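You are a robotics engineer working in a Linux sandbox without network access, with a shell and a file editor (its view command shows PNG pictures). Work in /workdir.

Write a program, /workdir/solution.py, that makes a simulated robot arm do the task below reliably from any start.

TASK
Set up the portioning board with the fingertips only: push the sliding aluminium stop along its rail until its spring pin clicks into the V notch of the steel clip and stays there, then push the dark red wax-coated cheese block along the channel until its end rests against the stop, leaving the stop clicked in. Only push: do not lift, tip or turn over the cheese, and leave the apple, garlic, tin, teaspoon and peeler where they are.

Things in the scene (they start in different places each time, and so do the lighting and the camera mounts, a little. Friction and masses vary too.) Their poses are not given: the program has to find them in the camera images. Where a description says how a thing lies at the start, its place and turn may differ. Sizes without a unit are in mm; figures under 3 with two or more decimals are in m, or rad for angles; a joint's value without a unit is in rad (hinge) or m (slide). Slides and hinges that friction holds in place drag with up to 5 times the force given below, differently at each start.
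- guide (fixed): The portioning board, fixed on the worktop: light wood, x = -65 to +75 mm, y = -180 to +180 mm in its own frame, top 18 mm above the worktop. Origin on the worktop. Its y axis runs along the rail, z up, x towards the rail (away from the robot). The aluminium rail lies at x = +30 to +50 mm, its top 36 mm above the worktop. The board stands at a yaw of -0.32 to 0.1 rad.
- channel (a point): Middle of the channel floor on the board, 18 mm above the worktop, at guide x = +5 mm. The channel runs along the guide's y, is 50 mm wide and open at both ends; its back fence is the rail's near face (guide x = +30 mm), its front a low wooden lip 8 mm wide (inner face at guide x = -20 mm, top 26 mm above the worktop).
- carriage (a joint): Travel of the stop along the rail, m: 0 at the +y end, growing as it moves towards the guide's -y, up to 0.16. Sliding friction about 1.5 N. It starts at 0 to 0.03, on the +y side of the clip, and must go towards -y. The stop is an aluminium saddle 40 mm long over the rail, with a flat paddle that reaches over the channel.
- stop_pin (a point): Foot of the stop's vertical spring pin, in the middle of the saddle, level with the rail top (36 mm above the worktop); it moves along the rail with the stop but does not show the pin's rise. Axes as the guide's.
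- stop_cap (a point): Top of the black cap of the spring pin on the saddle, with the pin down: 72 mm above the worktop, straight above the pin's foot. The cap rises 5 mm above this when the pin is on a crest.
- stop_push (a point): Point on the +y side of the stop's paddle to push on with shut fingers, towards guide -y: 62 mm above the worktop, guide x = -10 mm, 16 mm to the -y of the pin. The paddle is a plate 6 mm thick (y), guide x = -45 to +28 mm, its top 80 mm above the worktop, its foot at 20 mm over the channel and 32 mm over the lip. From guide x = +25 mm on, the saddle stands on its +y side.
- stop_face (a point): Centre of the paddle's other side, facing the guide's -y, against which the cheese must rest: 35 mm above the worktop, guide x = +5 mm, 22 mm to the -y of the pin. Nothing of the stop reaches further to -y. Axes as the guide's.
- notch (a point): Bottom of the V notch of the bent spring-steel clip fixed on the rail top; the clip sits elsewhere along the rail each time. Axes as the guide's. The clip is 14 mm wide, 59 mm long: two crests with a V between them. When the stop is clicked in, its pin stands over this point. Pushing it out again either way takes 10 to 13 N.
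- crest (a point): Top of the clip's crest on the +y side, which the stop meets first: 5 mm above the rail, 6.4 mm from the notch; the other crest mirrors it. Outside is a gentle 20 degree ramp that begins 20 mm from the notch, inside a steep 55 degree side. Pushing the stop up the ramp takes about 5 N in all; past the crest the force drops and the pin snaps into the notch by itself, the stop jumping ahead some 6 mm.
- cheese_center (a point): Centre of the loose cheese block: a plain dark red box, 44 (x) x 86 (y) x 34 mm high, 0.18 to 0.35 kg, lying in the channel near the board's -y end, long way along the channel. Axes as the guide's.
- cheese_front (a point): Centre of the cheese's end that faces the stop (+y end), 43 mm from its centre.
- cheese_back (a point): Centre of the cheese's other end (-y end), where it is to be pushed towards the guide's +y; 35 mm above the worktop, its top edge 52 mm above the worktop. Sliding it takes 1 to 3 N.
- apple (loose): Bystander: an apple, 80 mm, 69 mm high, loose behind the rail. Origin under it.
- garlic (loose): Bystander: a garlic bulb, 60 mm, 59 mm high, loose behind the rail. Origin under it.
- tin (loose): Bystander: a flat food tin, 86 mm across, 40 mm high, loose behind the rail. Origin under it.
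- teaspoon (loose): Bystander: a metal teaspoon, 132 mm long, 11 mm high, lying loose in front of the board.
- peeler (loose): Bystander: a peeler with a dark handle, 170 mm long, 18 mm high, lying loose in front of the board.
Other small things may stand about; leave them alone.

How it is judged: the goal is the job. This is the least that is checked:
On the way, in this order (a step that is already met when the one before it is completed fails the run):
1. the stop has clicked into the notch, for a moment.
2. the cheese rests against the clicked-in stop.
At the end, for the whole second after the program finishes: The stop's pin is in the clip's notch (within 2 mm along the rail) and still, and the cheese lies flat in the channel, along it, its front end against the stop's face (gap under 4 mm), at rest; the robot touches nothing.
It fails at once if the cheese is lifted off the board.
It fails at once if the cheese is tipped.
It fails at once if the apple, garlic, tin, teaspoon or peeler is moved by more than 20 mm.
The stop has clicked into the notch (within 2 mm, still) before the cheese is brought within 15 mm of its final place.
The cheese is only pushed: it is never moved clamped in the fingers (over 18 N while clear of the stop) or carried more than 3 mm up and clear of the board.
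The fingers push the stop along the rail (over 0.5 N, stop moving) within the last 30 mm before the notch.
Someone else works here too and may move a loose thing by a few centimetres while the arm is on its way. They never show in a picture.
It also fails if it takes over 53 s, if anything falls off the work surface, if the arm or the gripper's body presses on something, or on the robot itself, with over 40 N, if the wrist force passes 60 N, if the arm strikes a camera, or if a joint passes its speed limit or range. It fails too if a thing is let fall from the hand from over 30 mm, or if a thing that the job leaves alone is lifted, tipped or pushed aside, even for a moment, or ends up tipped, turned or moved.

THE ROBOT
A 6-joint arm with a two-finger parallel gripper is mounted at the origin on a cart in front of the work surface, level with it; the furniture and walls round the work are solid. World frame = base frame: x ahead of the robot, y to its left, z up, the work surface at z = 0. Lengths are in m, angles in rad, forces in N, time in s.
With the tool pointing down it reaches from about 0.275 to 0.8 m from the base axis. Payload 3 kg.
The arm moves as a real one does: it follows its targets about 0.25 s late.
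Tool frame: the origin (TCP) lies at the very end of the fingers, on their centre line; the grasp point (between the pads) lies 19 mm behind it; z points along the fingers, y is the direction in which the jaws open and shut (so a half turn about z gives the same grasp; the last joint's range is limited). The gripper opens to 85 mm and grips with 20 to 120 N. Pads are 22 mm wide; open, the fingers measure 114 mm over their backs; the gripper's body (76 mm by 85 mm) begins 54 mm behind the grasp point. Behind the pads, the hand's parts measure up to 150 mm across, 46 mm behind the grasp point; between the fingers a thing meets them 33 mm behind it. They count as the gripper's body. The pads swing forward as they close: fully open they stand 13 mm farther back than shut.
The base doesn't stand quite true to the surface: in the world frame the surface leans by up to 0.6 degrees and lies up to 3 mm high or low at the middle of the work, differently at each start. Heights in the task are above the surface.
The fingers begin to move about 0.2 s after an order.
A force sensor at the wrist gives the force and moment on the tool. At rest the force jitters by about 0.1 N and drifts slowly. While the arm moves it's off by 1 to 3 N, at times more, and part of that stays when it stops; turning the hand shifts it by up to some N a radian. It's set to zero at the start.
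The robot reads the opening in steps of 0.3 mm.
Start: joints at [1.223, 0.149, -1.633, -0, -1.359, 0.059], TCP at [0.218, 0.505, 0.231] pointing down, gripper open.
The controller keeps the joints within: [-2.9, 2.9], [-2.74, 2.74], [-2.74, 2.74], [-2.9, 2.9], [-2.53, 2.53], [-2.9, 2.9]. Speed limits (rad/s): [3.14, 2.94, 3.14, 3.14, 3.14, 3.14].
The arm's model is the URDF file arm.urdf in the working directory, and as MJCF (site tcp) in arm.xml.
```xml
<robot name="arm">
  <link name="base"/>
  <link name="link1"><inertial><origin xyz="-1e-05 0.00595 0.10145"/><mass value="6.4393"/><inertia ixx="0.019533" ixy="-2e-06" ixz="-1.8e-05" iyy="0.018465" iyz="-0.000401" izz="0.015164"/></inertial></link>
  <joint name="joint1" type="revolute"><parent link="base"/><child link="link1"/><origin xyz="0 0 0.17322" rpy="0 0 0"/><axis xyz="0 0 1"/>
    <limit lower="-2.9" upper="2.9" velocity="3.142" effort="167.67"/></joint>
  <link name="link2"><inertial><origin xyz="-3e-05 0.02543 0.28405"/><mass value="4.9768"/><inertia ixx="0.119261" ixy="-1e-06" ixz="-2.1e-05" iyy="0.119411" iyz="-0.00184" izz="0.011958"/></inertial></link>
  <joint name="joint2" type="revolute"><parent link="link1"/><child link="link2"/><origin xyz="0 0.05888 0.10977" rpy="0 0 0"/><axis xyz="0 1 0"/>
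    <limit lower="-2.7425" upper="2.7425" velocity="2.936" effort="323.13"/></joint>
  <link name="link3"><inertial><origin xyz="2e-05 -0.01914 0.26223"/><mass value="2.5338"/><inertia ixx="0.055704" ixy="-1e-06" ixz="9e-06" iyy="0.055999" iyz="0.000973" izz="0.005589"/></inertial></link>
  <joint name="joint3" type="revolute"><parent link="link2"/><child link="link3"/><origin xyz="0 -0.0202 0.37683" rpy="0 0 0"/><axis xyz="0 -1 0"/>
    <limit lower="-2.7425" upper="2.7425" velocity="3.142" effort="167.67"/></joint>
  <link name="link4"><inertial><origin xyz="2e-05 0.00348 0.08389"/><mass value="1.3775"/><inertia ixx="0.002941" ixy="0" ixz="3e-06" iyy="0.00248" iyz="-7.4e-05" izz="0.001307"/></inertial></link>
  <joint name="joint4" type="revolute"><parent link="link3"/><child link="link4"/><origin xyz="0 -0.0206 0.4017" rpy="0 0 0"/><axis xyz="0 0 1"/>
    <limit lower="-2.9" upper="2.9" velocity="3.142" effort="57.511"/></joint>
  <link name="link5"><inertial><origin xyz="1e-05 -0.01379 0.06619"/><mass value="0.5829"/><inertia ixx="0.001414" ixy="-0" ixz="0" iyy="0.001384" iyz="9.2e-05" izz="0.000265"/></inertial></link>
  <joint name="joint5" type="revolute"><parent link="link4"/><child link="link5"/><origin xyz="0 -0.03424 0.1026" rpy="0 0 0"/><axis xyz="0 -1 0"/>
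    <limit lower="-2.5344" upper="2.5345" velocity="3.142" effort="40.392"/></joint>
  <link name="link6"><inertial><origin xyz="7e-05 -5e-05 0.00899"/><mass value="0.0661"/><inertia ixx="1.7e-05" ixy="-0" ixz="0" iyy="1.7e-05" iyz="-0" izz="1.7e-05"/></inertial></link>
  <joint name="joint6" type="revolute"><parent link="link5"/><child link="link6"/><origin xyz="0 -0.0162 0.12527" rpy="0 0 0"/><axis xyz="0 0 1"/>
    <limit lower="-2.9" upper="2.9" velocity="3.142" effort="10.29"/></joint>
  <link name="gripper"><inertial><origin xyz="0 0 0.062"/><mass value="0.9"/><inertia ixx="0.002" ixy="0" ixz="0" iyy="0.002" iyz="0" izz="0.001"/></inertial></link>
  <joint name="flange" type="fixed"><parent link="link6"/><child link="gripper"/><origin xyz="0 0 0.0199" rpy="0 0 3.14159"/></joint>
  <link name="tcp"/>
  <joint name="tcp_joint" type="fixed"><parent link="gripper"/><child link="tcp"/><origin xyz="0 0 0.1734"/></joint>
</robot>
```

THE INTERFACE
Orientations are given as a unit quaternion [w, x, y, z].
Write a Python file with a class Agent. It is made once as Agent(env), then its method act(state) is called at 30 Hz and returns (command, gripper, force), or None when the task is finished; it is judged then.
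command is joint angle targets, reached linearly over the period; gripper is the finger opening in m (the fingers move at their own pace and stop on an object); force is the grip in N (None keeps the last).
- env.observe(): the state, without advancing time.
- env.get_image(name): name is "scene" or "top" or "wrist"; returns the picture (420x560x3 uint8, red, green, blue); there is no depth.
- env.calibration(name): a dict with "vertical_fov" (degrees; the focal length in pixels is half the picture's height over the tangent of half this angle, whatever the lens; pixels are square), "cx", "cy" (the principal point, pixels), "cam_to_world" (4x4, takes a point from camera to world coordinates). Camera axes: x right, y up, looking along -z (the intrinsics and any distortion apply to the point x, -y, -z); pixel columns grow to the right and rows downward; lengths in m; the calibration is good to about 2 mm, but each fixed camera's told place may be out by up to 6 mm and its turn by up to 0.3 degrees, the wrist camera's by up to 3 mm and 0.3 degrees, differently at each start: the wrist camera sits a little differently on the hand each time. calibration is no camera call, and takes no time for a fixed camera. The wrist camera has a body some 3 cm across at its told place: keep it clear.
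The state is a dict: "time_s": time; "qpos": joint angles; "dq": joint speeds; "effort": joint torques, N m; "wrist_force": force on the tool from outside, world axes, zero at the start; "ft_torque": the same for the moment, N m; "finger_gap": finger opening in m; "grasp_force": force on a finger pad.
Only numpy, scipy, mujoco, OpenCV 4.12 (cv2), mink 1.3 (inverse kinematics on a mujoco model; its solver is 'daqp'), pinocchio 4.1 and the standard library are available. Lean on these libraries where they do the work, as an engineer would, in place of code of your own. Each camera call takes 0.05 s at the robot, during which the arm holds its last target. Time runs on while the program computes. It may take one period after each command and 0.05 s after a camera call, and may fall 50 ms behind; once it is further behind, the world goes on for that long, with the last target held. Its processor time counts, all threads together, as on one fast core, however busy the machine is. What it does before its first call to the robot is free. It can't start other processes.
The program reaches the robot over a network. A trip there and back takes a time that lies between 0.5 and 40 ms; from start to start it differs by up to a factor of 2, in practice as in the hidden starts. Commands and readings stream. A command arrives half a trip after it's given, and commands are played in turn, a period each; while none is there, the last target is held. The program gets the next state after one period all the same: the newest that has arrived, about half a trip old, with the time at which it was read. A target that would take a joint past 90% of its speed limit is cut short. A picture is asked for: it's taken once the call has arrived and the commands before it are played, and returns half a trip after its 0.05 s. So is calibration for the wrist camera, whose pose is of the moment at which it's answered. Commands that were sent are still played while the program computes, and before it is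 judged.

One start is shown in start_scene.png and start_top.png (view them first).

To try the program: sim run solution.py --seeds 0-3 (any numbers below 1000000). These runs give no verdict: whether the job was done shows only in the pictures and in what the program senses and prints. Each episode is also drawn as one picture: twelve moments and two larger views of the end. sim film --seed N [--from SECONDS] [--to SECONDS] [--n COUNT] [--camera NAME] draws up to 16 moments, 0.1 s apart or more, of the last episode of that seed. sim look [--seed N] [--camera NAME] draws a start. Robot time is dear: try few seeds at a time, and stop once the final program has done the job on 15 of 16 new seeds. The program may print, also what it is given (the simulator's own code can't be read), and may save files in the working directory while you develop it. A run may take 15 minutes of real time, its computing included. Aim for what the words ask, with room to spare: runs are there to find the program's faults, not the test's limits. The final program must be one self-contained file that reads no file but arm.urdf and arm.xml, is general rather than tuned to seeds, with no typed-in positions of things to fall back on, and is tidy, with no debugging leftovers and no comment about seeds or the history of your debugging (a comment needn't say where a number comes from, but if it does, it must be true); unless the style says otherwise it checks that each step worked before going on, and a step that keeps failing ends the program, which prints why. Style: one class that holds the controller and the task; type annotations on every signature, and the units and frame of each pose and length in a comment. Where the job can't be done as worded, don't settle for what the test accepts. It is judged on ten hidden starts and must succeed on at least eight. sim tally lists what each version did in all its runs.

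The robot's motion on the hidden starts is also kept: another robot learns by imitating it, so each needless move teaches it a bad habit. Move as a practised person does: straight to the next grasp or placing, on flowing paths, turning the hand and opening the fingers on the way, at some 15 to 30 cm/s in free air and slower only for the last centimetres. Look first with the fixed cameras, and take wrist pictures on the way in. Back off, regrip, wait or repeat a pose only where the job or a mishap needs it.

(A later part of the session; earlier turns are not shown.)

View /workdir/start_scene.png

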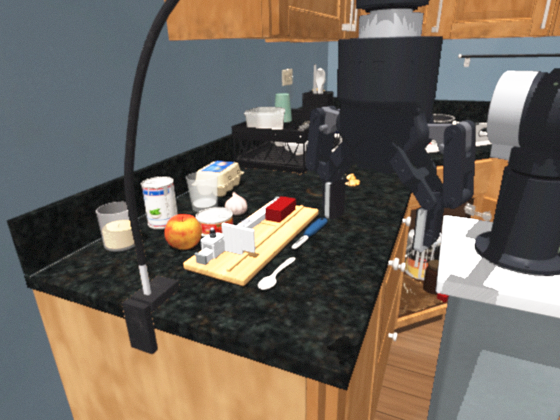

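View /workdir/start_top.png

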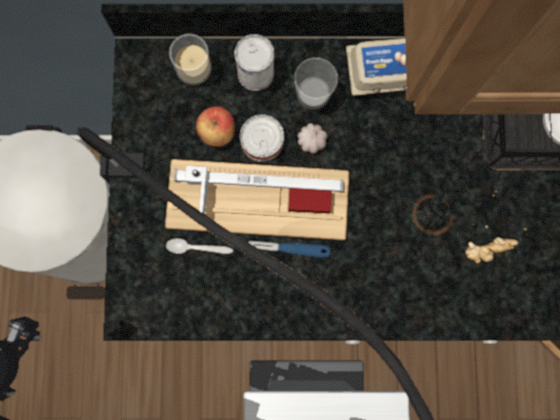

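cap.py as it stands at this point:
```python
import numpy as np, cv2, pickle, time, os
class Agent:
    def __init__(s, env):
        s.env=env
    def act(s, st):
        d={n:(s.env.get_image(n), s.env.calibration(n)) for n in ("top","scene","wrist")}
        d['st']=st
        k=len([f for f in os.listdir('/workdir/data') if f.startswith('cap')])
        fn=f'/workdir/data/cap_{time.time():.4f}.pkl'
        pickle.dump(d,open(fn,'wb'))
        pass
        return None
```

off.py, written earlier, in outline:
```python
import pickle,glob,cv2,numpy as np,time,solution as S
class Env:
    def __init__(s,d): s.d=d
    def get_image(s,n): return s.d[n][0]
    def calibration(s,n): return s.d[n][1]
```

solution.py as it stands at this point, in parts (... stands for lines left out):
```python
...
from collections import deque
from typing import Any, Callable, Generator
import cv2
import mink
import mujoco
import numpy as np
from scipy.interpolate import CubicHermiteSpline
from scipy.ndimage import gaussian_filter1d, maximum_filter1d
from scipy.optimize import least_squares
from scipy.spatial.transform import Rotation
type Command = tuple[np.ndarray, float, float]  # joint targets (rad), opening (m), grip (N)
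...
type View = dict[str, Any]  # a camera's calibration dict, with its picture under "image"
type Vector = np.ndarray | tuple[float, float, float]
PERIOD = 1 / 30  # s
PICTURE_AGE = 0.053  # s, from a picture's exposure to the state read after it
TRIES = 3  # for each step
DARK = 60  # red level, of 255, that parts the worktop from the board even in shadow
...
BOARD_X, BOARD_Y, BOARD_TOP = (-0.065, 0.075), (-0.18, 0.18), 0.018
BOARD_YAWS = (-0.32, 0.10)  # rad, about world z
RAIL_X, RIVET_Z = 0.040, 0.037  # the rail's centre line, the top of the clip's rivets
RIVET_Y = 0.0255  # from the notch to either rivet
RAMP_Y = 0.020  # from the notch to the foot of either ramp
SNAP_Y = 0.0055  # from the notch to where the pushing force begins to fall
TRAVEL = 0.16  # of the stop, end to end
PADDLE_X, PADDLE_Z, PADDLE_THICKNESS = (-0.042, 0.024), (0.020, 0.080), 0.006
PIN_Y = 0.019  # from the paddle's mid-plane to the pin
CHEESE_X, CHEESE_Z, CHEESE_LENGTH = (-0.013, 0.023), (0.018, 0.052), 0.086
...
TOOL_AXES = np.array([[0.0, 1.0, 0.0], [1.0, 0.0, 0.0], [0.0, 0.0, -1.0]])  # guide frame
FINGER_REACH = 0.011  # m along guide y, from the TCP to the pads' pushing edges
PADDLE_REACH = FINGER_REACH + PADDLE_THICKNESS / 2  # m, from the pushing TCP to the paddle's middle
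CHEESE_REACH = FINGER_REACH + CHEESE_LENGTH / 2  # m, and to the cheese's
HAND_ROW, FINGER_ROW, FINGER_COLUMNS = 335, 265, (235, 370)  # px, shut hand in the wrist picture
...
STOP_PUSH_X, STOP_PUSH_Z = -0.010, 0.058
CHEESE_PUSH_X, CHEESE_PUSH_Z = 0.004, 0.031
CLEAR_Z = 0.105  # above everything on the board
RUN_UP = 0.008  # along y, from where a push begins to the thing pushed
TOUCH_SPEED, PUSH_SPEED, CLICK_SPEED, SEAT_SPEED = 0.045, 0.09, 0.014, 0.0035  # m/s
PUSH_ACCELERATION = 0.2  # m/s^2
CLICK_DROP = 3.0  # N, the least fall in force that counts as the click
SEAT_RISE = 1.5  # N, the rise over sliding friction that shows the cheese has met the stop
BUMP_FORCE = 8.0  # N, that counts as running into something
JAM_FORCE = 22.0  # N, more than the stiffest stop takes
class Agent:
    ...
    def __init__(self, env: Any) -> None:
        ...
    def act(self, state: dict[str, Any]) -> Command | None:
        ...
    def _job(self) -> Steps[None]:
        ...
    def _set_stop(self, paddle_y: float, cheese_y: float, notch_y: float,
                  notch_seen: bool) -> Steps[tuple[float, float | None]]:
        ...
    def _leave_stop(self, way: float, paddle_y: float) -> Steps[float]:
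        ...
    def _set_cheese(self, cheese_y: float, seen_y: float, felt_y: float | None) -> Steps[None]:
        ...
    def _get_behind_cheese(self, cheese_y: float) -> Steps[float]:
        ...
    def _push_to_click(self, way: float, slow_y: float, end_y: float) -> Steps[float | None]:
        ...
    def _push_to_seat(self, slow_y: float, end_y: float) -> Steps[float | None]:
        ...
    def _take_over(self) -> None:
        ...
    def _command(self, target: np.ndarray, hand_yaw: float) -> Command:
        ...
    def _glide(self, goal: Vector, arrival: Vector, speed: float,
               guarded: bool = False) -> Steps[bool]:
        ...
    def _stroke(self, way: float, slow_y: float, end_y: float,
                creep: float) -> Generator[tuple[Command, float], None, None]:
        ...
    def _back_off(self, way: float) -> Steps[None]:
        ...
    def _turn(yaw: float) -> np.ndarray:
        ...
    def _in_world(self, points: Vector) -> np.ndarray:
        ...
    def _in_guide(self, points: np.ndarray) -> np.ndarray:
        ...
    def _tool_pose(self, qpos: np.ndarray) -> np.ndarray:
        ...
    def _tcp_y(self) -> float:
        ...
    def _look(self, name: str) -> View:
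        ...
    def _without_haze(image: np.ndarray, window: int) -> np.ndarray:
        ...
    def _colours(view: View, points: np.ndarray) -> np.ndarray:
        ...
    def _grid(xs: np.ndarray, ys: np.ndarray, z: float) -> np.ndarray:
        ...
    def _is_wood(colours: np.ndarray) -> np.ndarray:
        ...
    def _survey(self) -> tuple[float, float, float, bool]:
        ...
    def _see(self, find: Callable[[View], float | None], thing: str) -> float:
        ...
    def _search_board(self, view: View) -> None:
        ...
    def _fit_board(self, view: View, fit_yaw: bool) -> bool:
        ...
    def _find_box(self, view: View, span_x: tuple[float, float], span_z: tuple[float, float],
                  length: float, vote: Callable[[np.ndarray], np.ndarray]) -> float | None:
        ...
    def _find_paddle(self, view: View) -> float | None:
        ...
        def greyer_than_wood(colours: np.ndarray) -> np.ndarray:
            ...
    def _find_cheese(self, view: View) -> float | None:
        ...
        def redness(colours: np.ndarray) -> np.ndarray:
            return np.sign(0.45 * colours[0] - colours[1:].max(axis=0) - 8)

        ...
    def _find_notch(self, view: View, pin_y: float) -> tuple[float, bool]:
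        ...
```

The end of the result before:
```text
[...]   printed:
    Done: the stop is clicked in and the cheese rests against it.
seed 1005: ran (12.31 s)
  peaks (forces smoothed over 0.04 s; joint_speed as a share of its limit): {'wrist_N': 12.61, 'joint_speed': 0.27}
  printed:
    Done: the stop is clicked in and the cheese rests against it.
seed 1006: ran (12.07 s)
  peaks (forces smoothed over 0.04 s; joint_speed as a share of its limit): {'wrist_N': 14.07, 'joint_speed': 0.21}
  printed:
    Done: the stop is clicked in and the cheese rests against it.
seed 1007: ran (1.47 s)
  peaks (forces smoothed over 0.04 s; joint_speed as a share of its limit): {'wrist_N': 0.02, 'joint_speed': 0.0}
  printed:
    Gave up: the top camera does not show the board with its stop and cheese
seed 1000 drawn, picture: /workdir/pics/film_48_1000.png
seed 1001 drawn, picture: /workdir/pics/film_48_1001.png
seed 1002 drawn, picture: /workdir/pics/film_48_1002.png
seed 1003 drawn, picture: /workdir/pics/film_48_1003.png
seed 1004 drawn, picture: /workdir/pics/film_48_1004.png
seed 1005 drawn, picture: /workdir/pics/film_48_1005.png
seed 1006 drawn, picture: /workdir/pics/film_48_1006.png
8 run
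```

```bash
cd /workdir; sim run cap.py --seeds 1007 >/dev/null; python off.py | tail -1; python - <<'E'
import pickle,glob,cv2,numpy as np,solution as S
from off import Env
d=pickle.load(open(sorted(glob.glob('data/cap*'))[-1],'rb'));A=S.Agent(Env(d));v=A._look('top');A._search_board(v);print(A._fit_board(v,True),A._find_paddle(v),A._find_cheese(v))
cv2.imwrite('a.png',cv2.resize(np.hstack([d['top'][0][90:320,110:430],v['image'][90:320,110:430].astype(np.uint8)])[...,::-1],None,fx=2.5,fy=2.5))
E
```

View /workdir/a.png

View /workdir/pics/film_48_1001.png

```text
[0.4636 0.0907 0.    ] -0.242 [0.132  0.0495 0.    ] 0.066
[0.4853 0.0964 0.    ] 0.074 [ 0.125   0.0175 -0.1245] 0.074
[0.447  0.1452 0.    ] -0.073 [ 0.132   0.0175 -0.122 ] 0.064
[0.4659 0.1343 0.    ] -0.279 [ 0.1355  0.0365 -0.1095] 0.067
[0.4661 0.1221 0.    ] -0.315 [ 0.1155  0.05   -0.1015] 0.067
[0.4916 0.115  0.    ] -0.295 [ 0.133  0.014 -0.111] 0.066
[0.5303 0.1172 0.    ] -0.208 [ 0.136   0.014  -0.0985] 0.066
[0.4687 0.0857 0.    ] -0.161 [ 0.129   0.032  -0.1235] 0.066
[0.4664 0.1046 0.    ] -0.226 [ 0.113  0.048 -0.113] 0.069
[0.5135 0.1103 0.    ] -0.312 [ 0.1325  0.05   -0.11  ] 0.063
[0.5131 0.14   0.    ] -0.261 [ 0.1125 -0.002  -0.1   ] 0.064
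[0.454 0.187 0.   ] 0.017 [ 0.1265  0.0465 -0.113 ] 0.065
[0.4417 0.0642 0.    ] 0.001 [ 0.1095  0.0505 -0.1145] 0.068
[0.4675 0.1472 0.    ] -0.246 [ 0.1345  0.0045 -0.102 ] 0.063
[0.5408 0.1718 0.    ] -0.214 [ 0.1375  0.052  -0.0995] 0.063
[0.442  0.0619 0.    ] 0.043 [ 0.116   0.026  -0.1085] 0.064
[0.5393 0.1481 0.    ] -0.303 [ 0.127 -0.002 -0.1  ] 0.067
[0.5278 0.1371 0.    ] -0.175 [ 0.114  -0.0085 -0.103 ] 0.064
[0.4774 0.1466 0.    ] -0.168 [ 0.119   0.0135 -0.1265] 0.064
[0.4957 0.1364 0.    ] -0.287 [ 0.119  0.026 -0.123] 0.068
[0.5389 0.1877 0.    ] -0.294 [ 0.1215  0.037  -0.101 ] 0.068
[0.4694 0.0914 0.    ] -0.1 [ 0.108  -0.0055 -0.111 ] 0.068
[0.5416 0.1423 0.    ] -0.283 [ 0.1355  0.0545 -0.108 ] 0.066
[0.4685 0.1423 0.    ] -0.052 [ 0.113  0.055 -0.11 ] 0.069
[0.4722 0.1353 0.    ] -0.273 [ 0.1315  0.047  -0.113 ] 0.07
[0.4636 0.0907 0.    ] -0.242 [0.132  0.0495 0.    ] 0.069
True 0.11300000000000032 None
```

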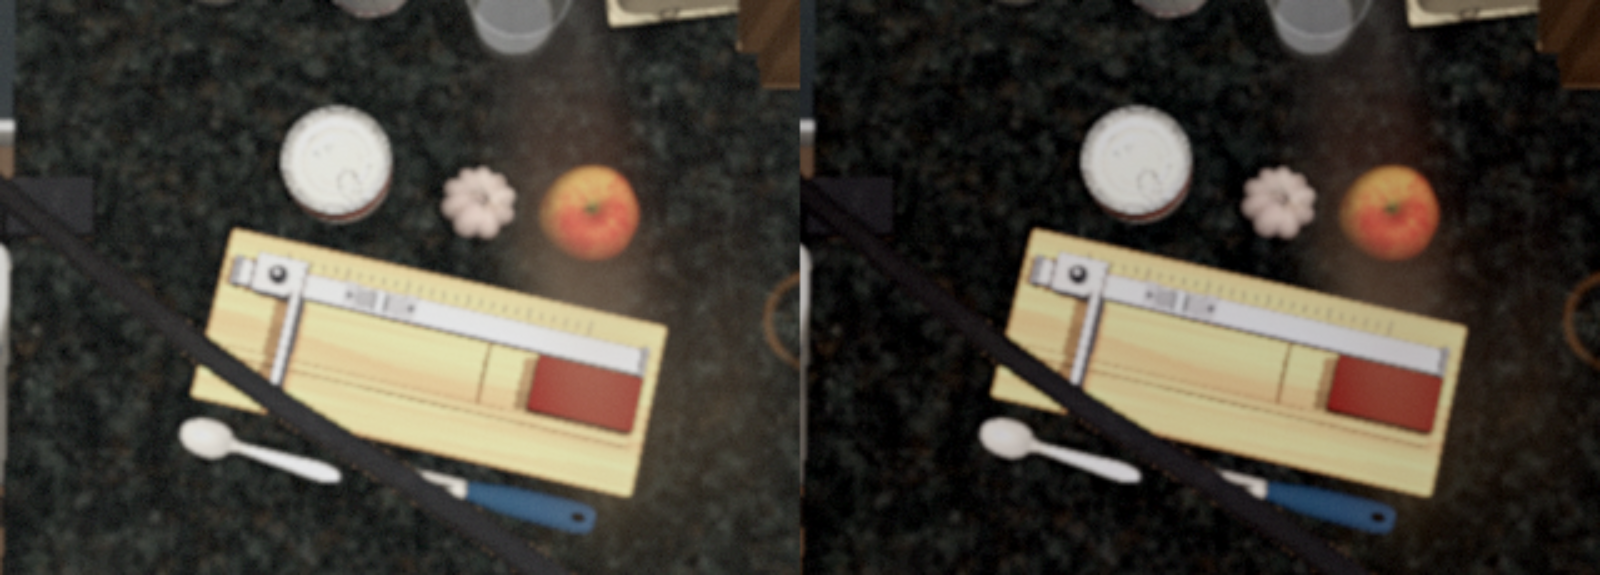

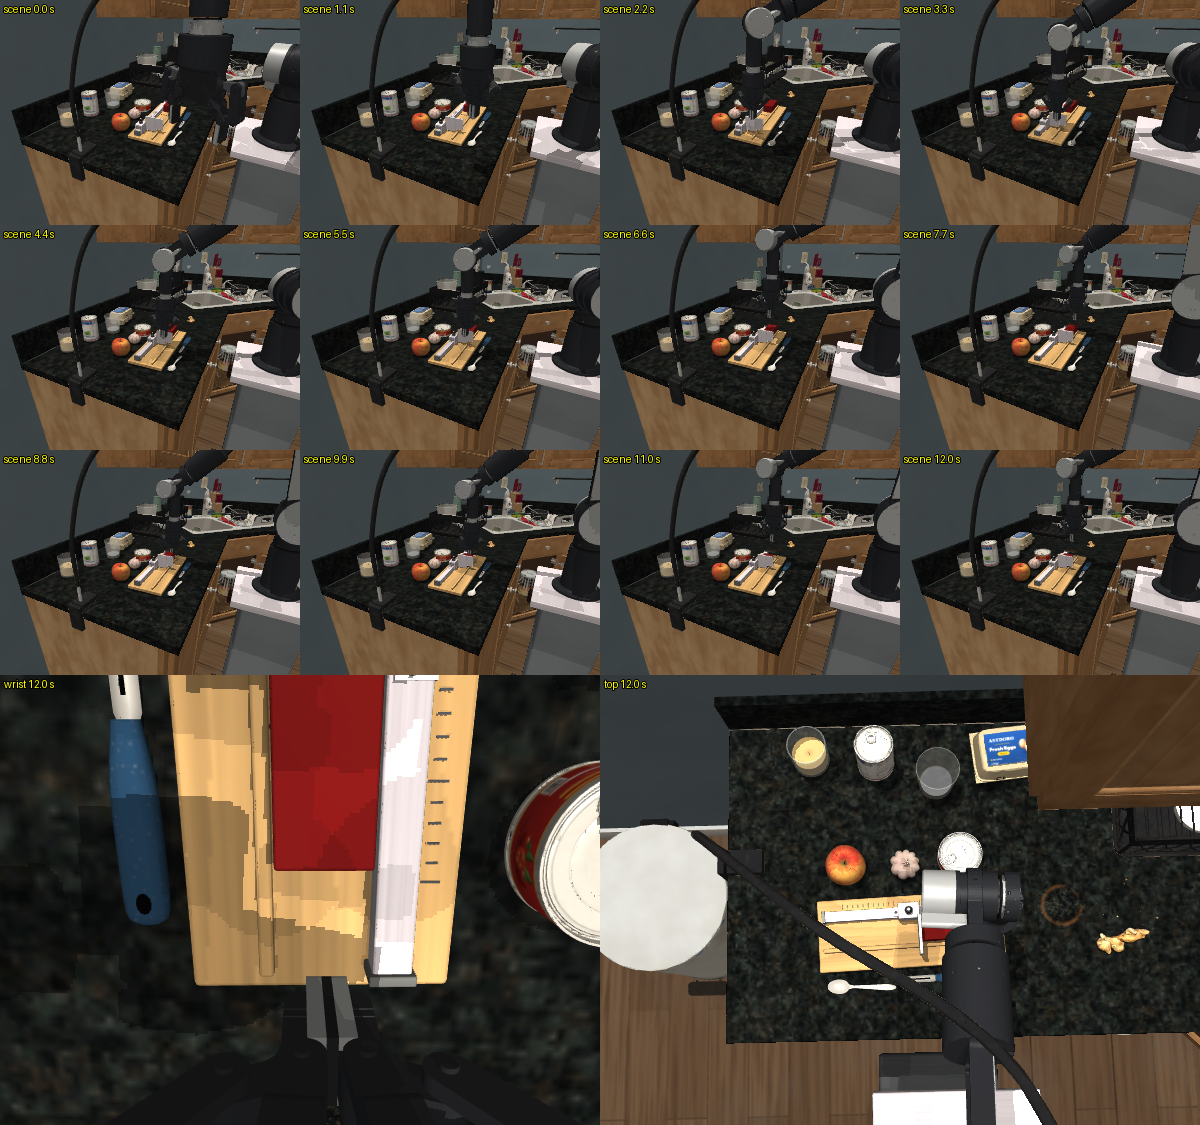

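```bash
cd /workdir; python - <<'E'
s=open('solution.py').read()
a="            return np.sign(0.45 * colours[0] - colours[1:].max(axis=0) - 8)\n"
assert a in s
s=s.replace(a,"            red, green, blue = colours  # only their differences count, which glare leaves alone\n            return np.sign(red - green - 1.5 * abs(green - blue) - 20)\n")
open('solution.py','w').write(s)
E
cat > stress.py <<'E'
import pickle,glob,cv2,numpy as np,solution as S,collections
rng=np.random.default_rng(0);A=S.Agent(None)
Y,X=np.mgrid[:420,:560]
def glare(im,c,spread):
    cx,cy=c+rng.uniform(-1,1,2)*spread;a=rng.uniform(0,3.14);u=(X-cx)*np.cos(a)+(Y-cy)*np.sin(a);v=-(X-cx)*np.sin(a)+(Y-cy)*np.cos(a)
    g=np.exp(-(u/rng.uniform(30,120))**2/2-(v/rng.uniform(80,200))**2/2)[...,None]*rng.uniform(30,85)*np.array([1,rng.uniform(.7,.95),rng.uniform(.55,.8)])
    im=im*rng.uniform(.8,1.1);return (im+g*(1-im/300)).clip(0,255).astype(np.uint8)
class Env:
    def get_image(s,n): return s.im
    def calibration(s,n): return s.c
A.env=Env();E=[]
for f in sorted(glob.glob('data/cap*')):
    im,A.env.c=pickle.load(open(f,'rb'))['top'];A.env.im=im;r0=A._survey();o0=A.origin.copy();y0=A.yaw
    for k in range(8):
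        A.env.im=glare(im,np.array([260,200]),np.array([110,50]))
        try: r=A._survey();e=np.r_[(A.origin-o0)[:2],(A.yaw-y0)*.18,np.subtract(r[:3],r0[:3])]*1e3;E.append(e)
        except RuntimeError: print('fail',f);continue
        if abs(e).max()>3 or r[3]!=r0[3]: print(f,e.round(1),r[3],r0[3])
print(len(E),abs(np.array(E)).max(0).round(1),r0)
def mk(im,v):
    im=A._without_haze(im,400);im[S.HAND_ROW:]=np.nan;im[S.FINGER_ROW:,slice(*S.FINGER_COLUMNS)]=np.nan
    return {**v[4],'cam_to_world':v[2],'image':im}
E=[]
for f in sorted(glob.glob('data/run*')):
    d=pickle.load(open(f,'rb'));V=d['views'];A.yaw=d['a']
    def m(g):
        A.origin=d['o']+[.008,-.008,0];ok=A._fit_board(mk(g(V[1][1]),V[1]),False);o=A.origin-d['o'];A.origin=d['o']
        return np.array([o[0] if ok else np.nan,o[1],A._find_paddle(mk(g(V[2][1]),V[2])) or np.nan,A._find_cheese(mk(g(V[-2][1]),V[-2])) or np.nan,A._find_cheese(mk(g(V[-1][1]),V[-1])) or np.nan])*1e3
    r0=m(lambda i:i);print(r0.round(1),d['ev'].get('cheese'))
    for k in range(8):
        e=m(lambda i:glare(i,np.array([330,180]),np.array([150,120])))-r0;E.append(e)
        if not abs(e).max()<2:print('  ',f,e.round(1))
print(len(E),np.nanmax(abs(np.array(E)),0).round(1))
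E
python stress.py
```

```text
200 [0.4 0.9 0.6 1.  1.  1. ] (0.11300000000000032, -0.12449999999999989, 0.049500000000000405, True)
[   0.5   -0.2    2.5 -122.  -122. ] None
   data/run_1055_486.pkl [ 0.1 -2.2  0.   0.   0. ]
   data/run_1055_486.pkl [ 0.2 -2.1  0.   0.   0. ]
   data/run_1055_486.pkl [ 0.  -2.4  0.   0.5  0.5]
[ 1.00e-01 -7.00e-01  1.50e+00 -1.23e+02 -4.35e+01] -0.042999999999999816
   data/run_1060_485.pkl [ 0.4 -0.3  0.   0.5 18.5]
[ 4.0e-01 -1.0e-01 -1.0e+00 -1.1e+02 -4.6e+01] -0.04549999999999982
[  0.   -0.1  27.5 -53.  -29.5] -0.029499999999999804
[  0.3   0.4   1.  -42.5 -42. ] -0.041999999999999815
[ 1.000e-01 -0.000e+00  0.000e+00 -1.195e+02 -4.300e+01] -0.042999999999999816
   data/run_1130_444.pkl [ 0.3 -0.3  0.   0.  37. ]
[-1.00e-01 -1.00e-01  3.20e+01 -1.07e+02 -1.10e+01] -0.010499999999999787
[   1.2   -0.5   -3.5 -108.   -47. ] -0.04699999999999982
[ 1.00e-01  3.00e-01  2.10e+01 -1.05e+02 -2.25e+01] -0.022499999999999798
[-1.000e-01 -1.000e-01 -9.000e+00 -1.055e+02 -2.400e+01] -0.0239999999999998
[  0.    0.   -2.5 -94.5 -45.5] -0.04499999999999982
[-1.00e-01 -8.00e-01  3.30e+01 -1.12e+02 -1.15e+01] -0.011499999999999788
[  0.1   0.  -18.5 -97.5 -63. ] -0.06299999999999983
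[  0.2   0.4  32.5 -98.5 -11. ] -0.010999999999999788
112 [ 0.8  2.4  0.5  0.5 37. ]
```

```bash
cd /workdir; python - <<'E'
import pickle,glob,cv2,numpy as np,solution as S
A=S.Agent(None)
for k in(1.5,1.0):
  C=[];W=[]
  for f in sorted(glob.glob('data/run*')):
    d=pickle.load(open(f,'rb'));A.yaw=d['a'];A.origin=d['o']
    for v in d['views'][3:]:
        im=A._without_haze(v[1],400);im[S.HAND_ROW:]=np.nan;im[S.FINGER_ROW:,slice(*S.FINGER_COLUMNS)]=np.nan;w={**v[4],'cam_to_world':v[2],'image':im};y=A._find_cheese(w)
        for L,ys in((C,np.arange(-.038,.03,.001)),(W,np.arange(-.075,-.048,.001))):
            r,g,b=A._colours(w,A._in_world(A._grid(np.arange(-.012,.018,.002),y+ys,.052)));L.append(np.nanpercentile(r-g-k*abs(g-b),[10,90]))
  print(k,np.nanmin(C,0),np.nanmax(W,0))
E
sed -i 's/red - green - 1.5 \* abs(green - blue) - 20/red - green - abs(green - blue) - 20/' solution.py; python stress.py | grep -v '^\['
```

```text
200 [0.4 0.9 0.6 1.  1.  1. ] (0.11300000000000032, -0.12449999999999989, 0.049500000000000405, True)
   data/run_1055_486.pkl [ 0.1 -2.2  0.   0.   0. ]
   data/run_1055_486.pkl [ 0.2 -2.1  0.   0.   0. ]
   data/run_1055_486.pkl [ 0.  -2.4  0.   0.5  0.5]
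   data/run_1060_485.pkl [ 0.4 -0.3  0.   0.   2.5]
   data/run_1130_444.pkl [ 0.3 -0.3  0.   0.   4.5]
112 [0.8 2.4 0.5 0.5 4.5]
Traceback (most recent call last):
  File "<stdin>", line 10, in <module>
TypeError: unsupported operand type(s) for +: 'NoneType' and 'float'
```

```bash
cd /workdir; python - <<'E'
import pickle,glob,cv2,numpy as np,solution as S
A=S.Agent(None);C=[];W=[]
for f in sorted(glob.glob('data/run*')):
    d=pickle.load(open(f,'rb'));A.yaw=d['a'];A.origin=d['o']
    for i,v in list(enumerate(d['views']))[3:]:
        im=A._without_haze(v[1],400);im[S.HAND_ROW:]=np.nan;im[S.FINGER_ROW:,slice(*S.FINGER_COLUMNS)]=np.nan;w={**v[4],'cam_to_world':v[2],'image':im};y=A._find_cheese(w)
        if y is None or (i==3 and f[9:13] in('1100','1165')): print('retry paddle view',f,i);continue
        for L,ys in((C,np.arange(-.038,.03,.001)),(W,np.arange(-.075,-.048,.001))):
            r,g,b=A._colours(w,A._in_world(A._grid(np.arange(-.012,.018,.002),y+ys,.052)));L.append(np.nanpercentile(r-g-abs(g-b),[10,90]))
print('cheese min',np.nanmin(C,0),'other max',np.nanmax(W,0))
E
sim run solution.py --seeds 1007,2000-2006 | grep -v 'drawn\|printed'
```

```text
retry paddle view data/run_1100_466.pkl 3
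retry paddle view data/run_1165_459.pkl 3
cheese min [45.6        52.55507813] other max [0.67441406 7.75097656]
seed 1007: ran (12.5 s)
  peaks (forces smoothed over 0.04 s; joint_speed as a share of its limit): {'wrist_N': 8.42, 'joint_speed': 0.21}
    Done: the stop is clicked in and the cheese rests against it.
seed 2000: ran (11.64 s)
  peaks (forces smoothed over 0.04 s; joint_speed as a share of its limit): {'wrist_N': 15.63, 'joint_speed': 0.26}
    Done: the stop is clicked in and the cheese rests against it.
seed 2001: ran (11.54 s)
  peaks (forces smoothed over 0.04 s; joint_speed as a share of its limit): {'wrist_N': 9.69, 'joint_speed': 0.31}
    Done: the stop is clicked in and the cheese rests against it.
seed 2002: ran (11.97 s)
  peaks (forces smoothed over 0.04 s; joint_speed as a share of its limit): {'wrist_N': 15.76, 'joint_speed': 0.19}
    Done: the stop is clicked in and the cheese rests against it.
seed 2003: ran (11.35 s)
  peaks (forces smoothed over 0.04 s; joint_speed as a share of its limit): {'wrist_N': 9.1, 'joint_speed': 0.34}
    Done: the stop is clicked in and the cheese rests against it.
seed 2004: ran (11.88 s)
  peaks (forces smoothed over 0.04 s; joint_speed as a share of its limit): {'wrist_N': 10.29, 'joint_speed': 0.28}
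    Done: the stop is clicked in and the cheese rests against it.
seed 2005: ran (11.6 s)
  peaks (forces smoothed over 0.04 s; joint_speed as a share of its limit): {'wrist_N': 13.35, 'joint_speed': 0.32}
    Done: the stop is clicked in and the cheese rests against it.
seed 2006: ran (12.13 s)
  peaks (forces smoothed over 0.04 s; joint_speed as a share of its limit): {'wrist_N': 12.4, 'joint_speed': 0.23}
    Done: the stop is clicked in and the cheese rests against it.
8 run
numpy/lib/_nanfunctions_impl.py:1406: RuntimeWarning: All-NaN slice encountered
  return _nanquantile_unchecked(
```

```bash
cd /workdir; sim run solution.py --seeds 2007-2015 | grep -v 'drawn\|printed'; python - <<'E'
import glob,cv2,numpy as np
o=[]
for s in range(2000,2016):
    im=cv2.imread(glob.glob(f'pics/film_*_{s}.png')[0]);c=cv2.resize(im[675+125:675+335,600+170:600+410],None,fx=1.9,fy=1.9,interpolation=cv2.INTER_CUBIC);cv2.putText(c,str(s),(5,20),0,.6,(0,255,0),2);o.append(c)
cv2.imwrite('a.png',np.vstack([np.hstack(o[i:i+4]) for i in range(0,16,4)]))
E
sim film --seed 2002 --from 7.5 --to 11.5 --n 12 --camera wrist; sim tally solution.py
```

View /workdir/a.png

```text
seed 2007: ran (12.47 s)
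  peaks (forces smoothed over 0.04 s; joint_speed as a share of its limit): {'wrist_N': 11.39, 'joint_speed': 0.27}
    Done: the stop is clicked in and the cheese rests against it.
seed 2008: ran (11.97 s)
  peaks (forces smoothed over 0.04 s; joint_speed as a share of its limit): {'wrist_N': 15.2, 'joint_speed': 0.18}
    Done: the stop is clicked in and the cheese rests against it.
seed 2009: ran (12.13 s)
  peaks (forces smoothed over 0.04 s; joint_speed as a share of its limit): {'wrist_N': 12.96, 'joint_speed': 0.23}
    Done: the stop is clicked in and the cheese rests against it.
seed 2010: ran (12.0 s)
  peaks (forces smoothed over 0.04 s; joint_speed as a share of its limit): {'wrist_N': 7.08, 'joint_speed': 0.22}
    Done: the stop is clicked in and the cheese rests against it.
seed 2011: ran (11.41 s)
  peaks (forces smoothed over 0.04 s; joint_speed as a share of its limit): {'wrist_N': 8.87, 'joint_speed': 0.22}
    Done: the stop is clicked in and the cheese rests against it.
seed 2012: ran (12.34 s)
  peaks (forces smoothed over 0.04 s; joint_speed as a share of its limit): {'wrist_N': 12.51, 'joint_speed': 0.23}
    Done: the stop is clicked in and the cheese rests against it.
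seed 2013: ran (12.13 s)
  peaks (forces smoothed over 0.04 s; joint_speed as a share of its limit): {'wrist_N': 11.96, 'joint_speed': 0.31}
    Done: the stop is clicked in and the cheese rests against it.
seed 2014: ran (12.13 s)
  peaks (forces smoothed over 0.04 s; joint_speed as a share of its limit): {'wrist_N': 14.88, 'joint_speed': 0.27}
    Done: the stop is clicked in and the cheese rests against it.
seed 2015: ran (11.37 s)
  peaks (forces smoothed over 0.04 s; joint_speed as a share of its limit): {'wrist_N': 9.67, 'joint_speed': 0.32}
    Done: the stop is clicked in and the cheese rests against it.
9 run
picture: /workdir/pics/part_0_2002.png
version 1, cap.py: 8 runs, on seeds 0-7; peak wrist force 0 N, highest fall 0 mm, largest shift of a thing to be left alone 0 mm
version 2, ex.py: 2 runs, on seeds 0-1; peak wrist force 11 N, highest fall 0 mm, largest shift of a thing to be left alone 0 mm
version 3, cap.py: 17 runs, on seeds 8-23,1007; peak wrist force 0 N, highest fall 0 mm, largest shift of a thing to be left alone 0 mm
version 4, dev.py: 4 runs, on seeds 0-3; peak wrist force 16 N, highest fall 0 mm, largest shift of a thing to be left alone 0 mm
version 5, dev.py: 4 runs, on seeds 1,3-5; peak wrist force 15 N, highest fall 0 mm, largest shift of a thing to be left alone 0 mm
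version 6, d1.py: 1 runs, on seeds 6; peak wrist force 14 N, highest fall 0 mm, largest shift of a thing to be left alone 0 mm
version 7, d2.py: 1 runs, on seeds 2; peak wrist force 20 N, highest fall 0 mm, largest shift of a thing to be left alone 0 mm
version 8, dev.py: 4 runs, on seeds 8-11; peak wrist force 14 N, highest fall 0 mm, largest shift of a thing to be left alone 0 mm
version 9, solution.py: 8 runs, on seeds 1000-1007; peak wrist force 14 N, highest fall 0 mm, largest shift of a thing to be left alone 0 mm
version 10, solution.py as it stands: 17 runs, on seeds 1007,2000-2015; peak wrist force 16 N, highest fall 0 mm, largest shift of a thing to be left alone 0 mm
```

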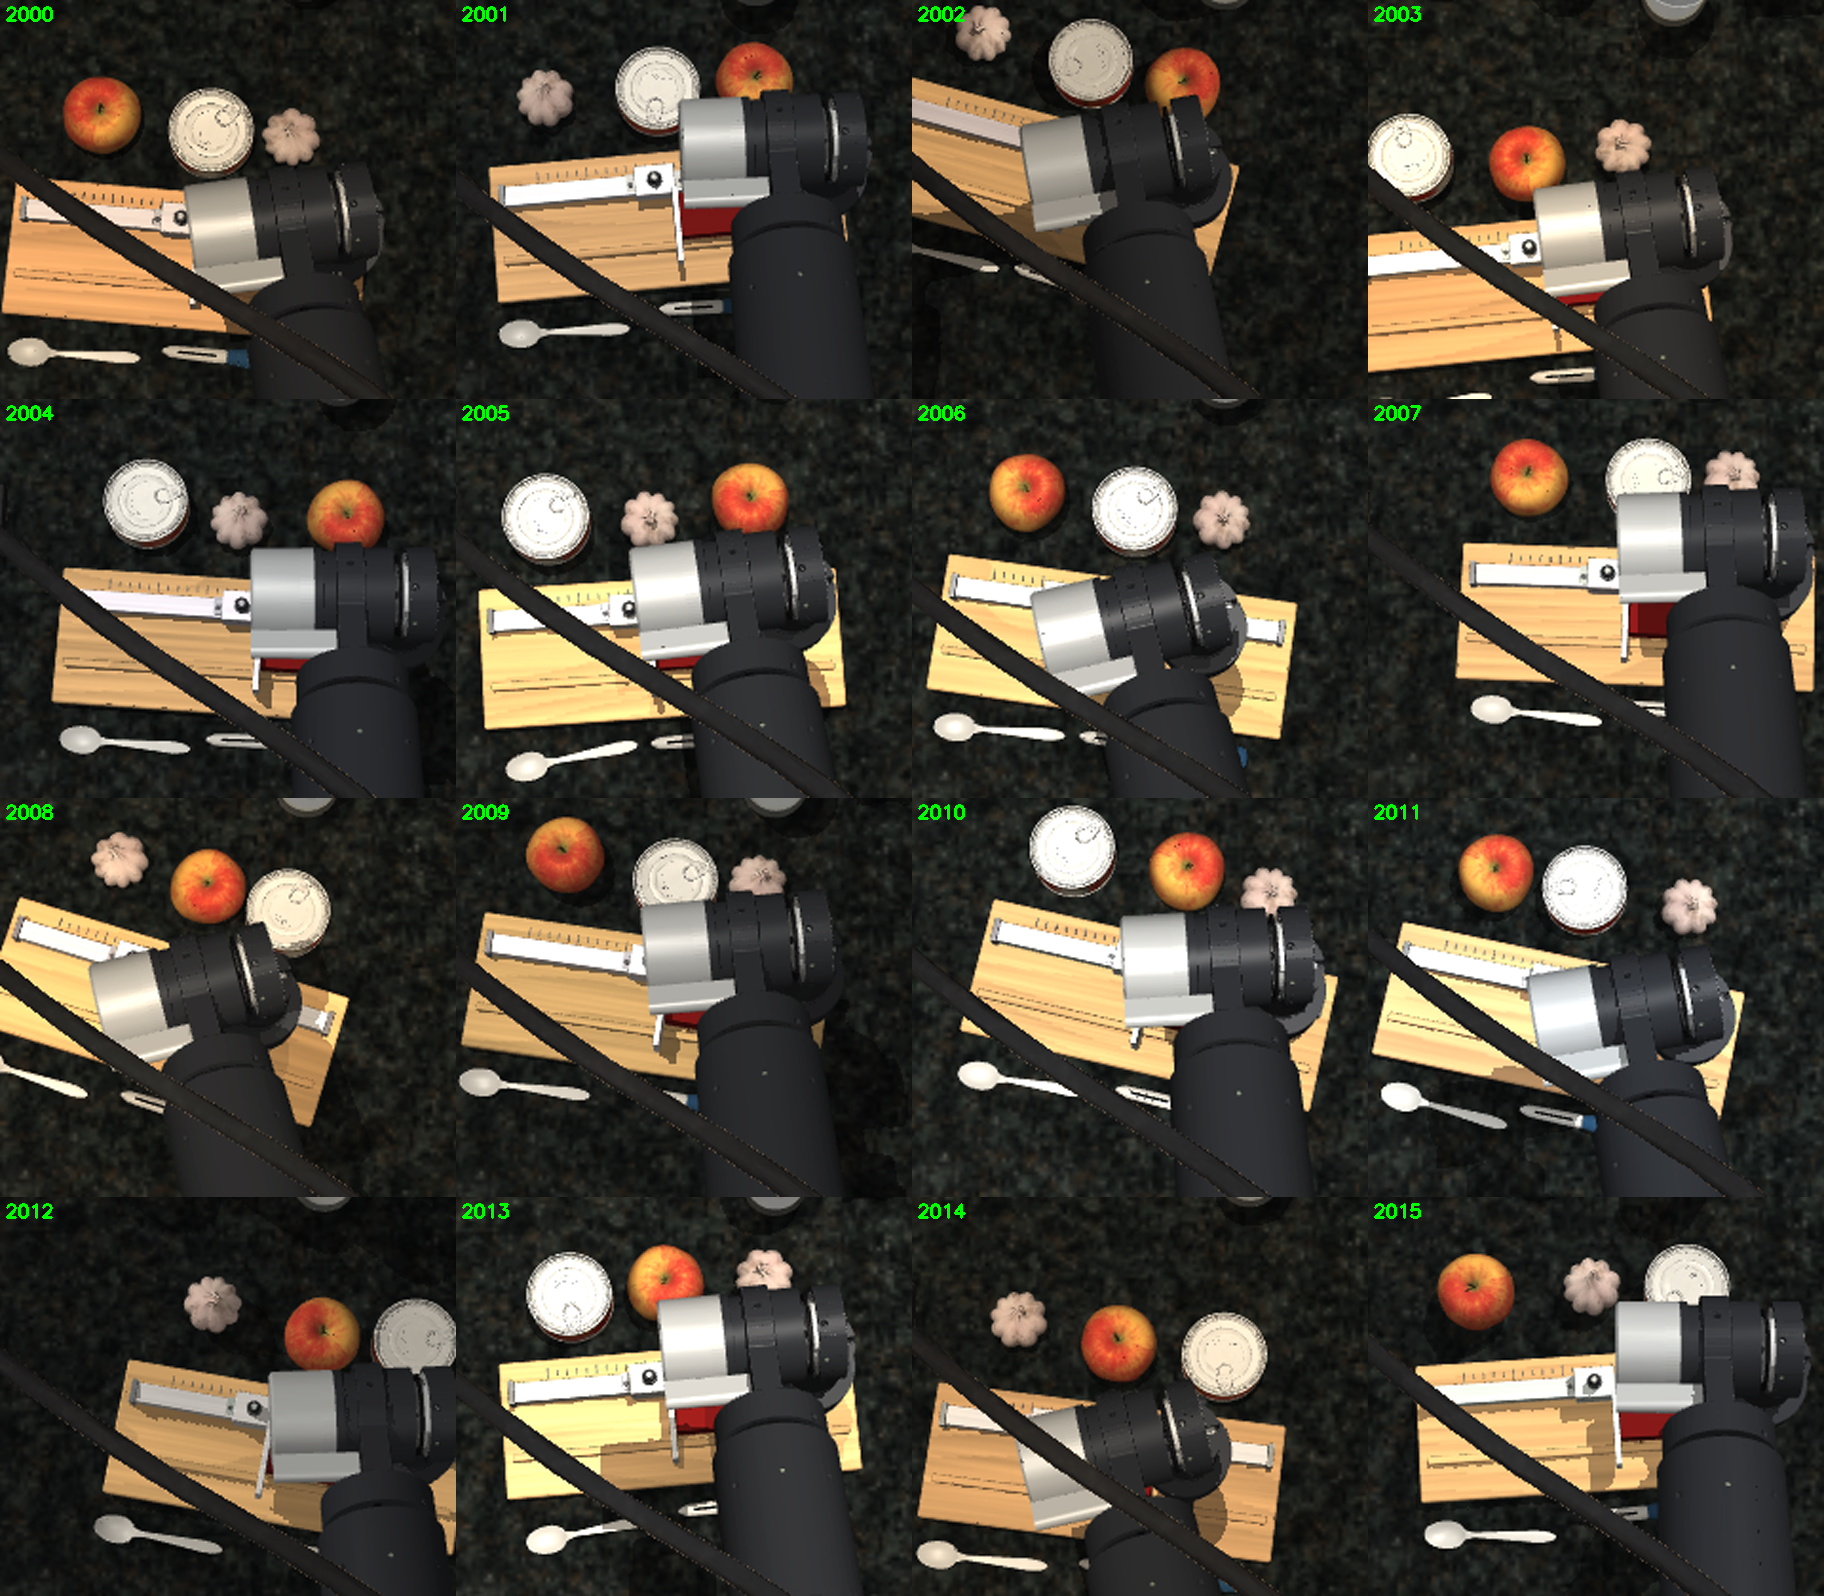

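View /workdir/pics/part_0_2002.png

```bash
cd /workdir; mkdir -p dev; mv cap.py ex.py g.py v*.py off*.py age.py plot.py stress.py tail.py dev.py d1.py d2.py f1.py f2.py data a.png p.png s.png t.png w*.png dev/; rm -rf __pycache__; ls; awk 'length>100' solution.py; grep -n 'dbg\|self\.sc\|seed' solution.py
```

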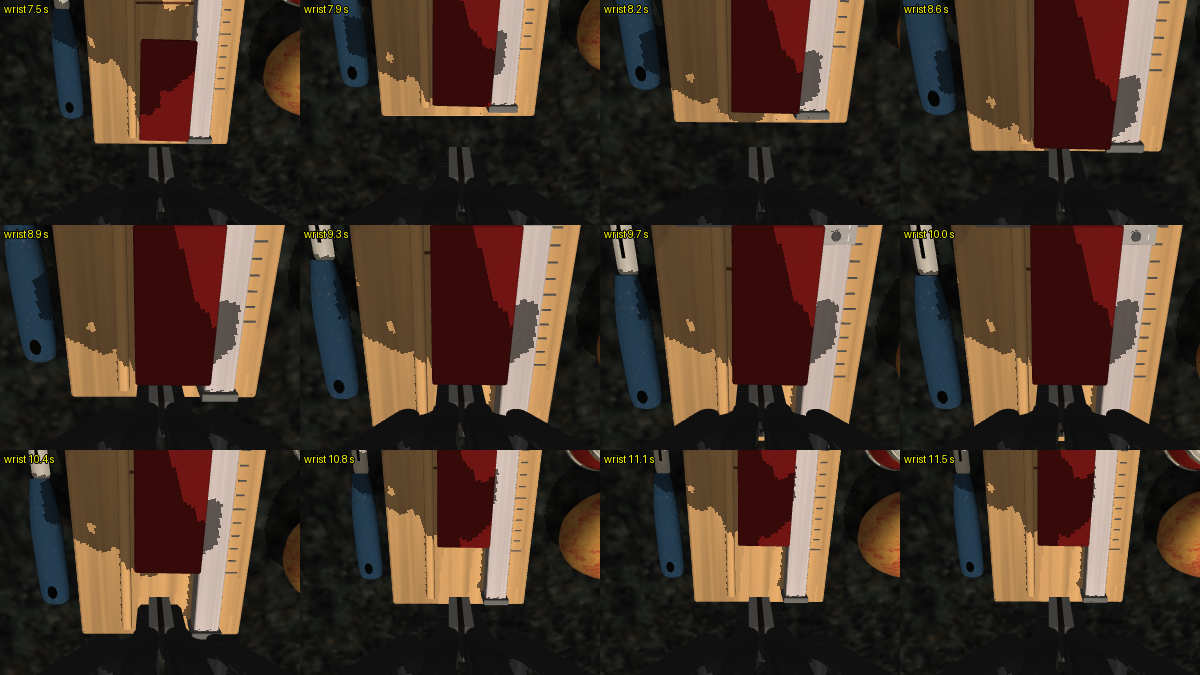

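```text
arm.urdf
arm.xml
dev
pics
solution.py
start_scene.png
start_top.png
```

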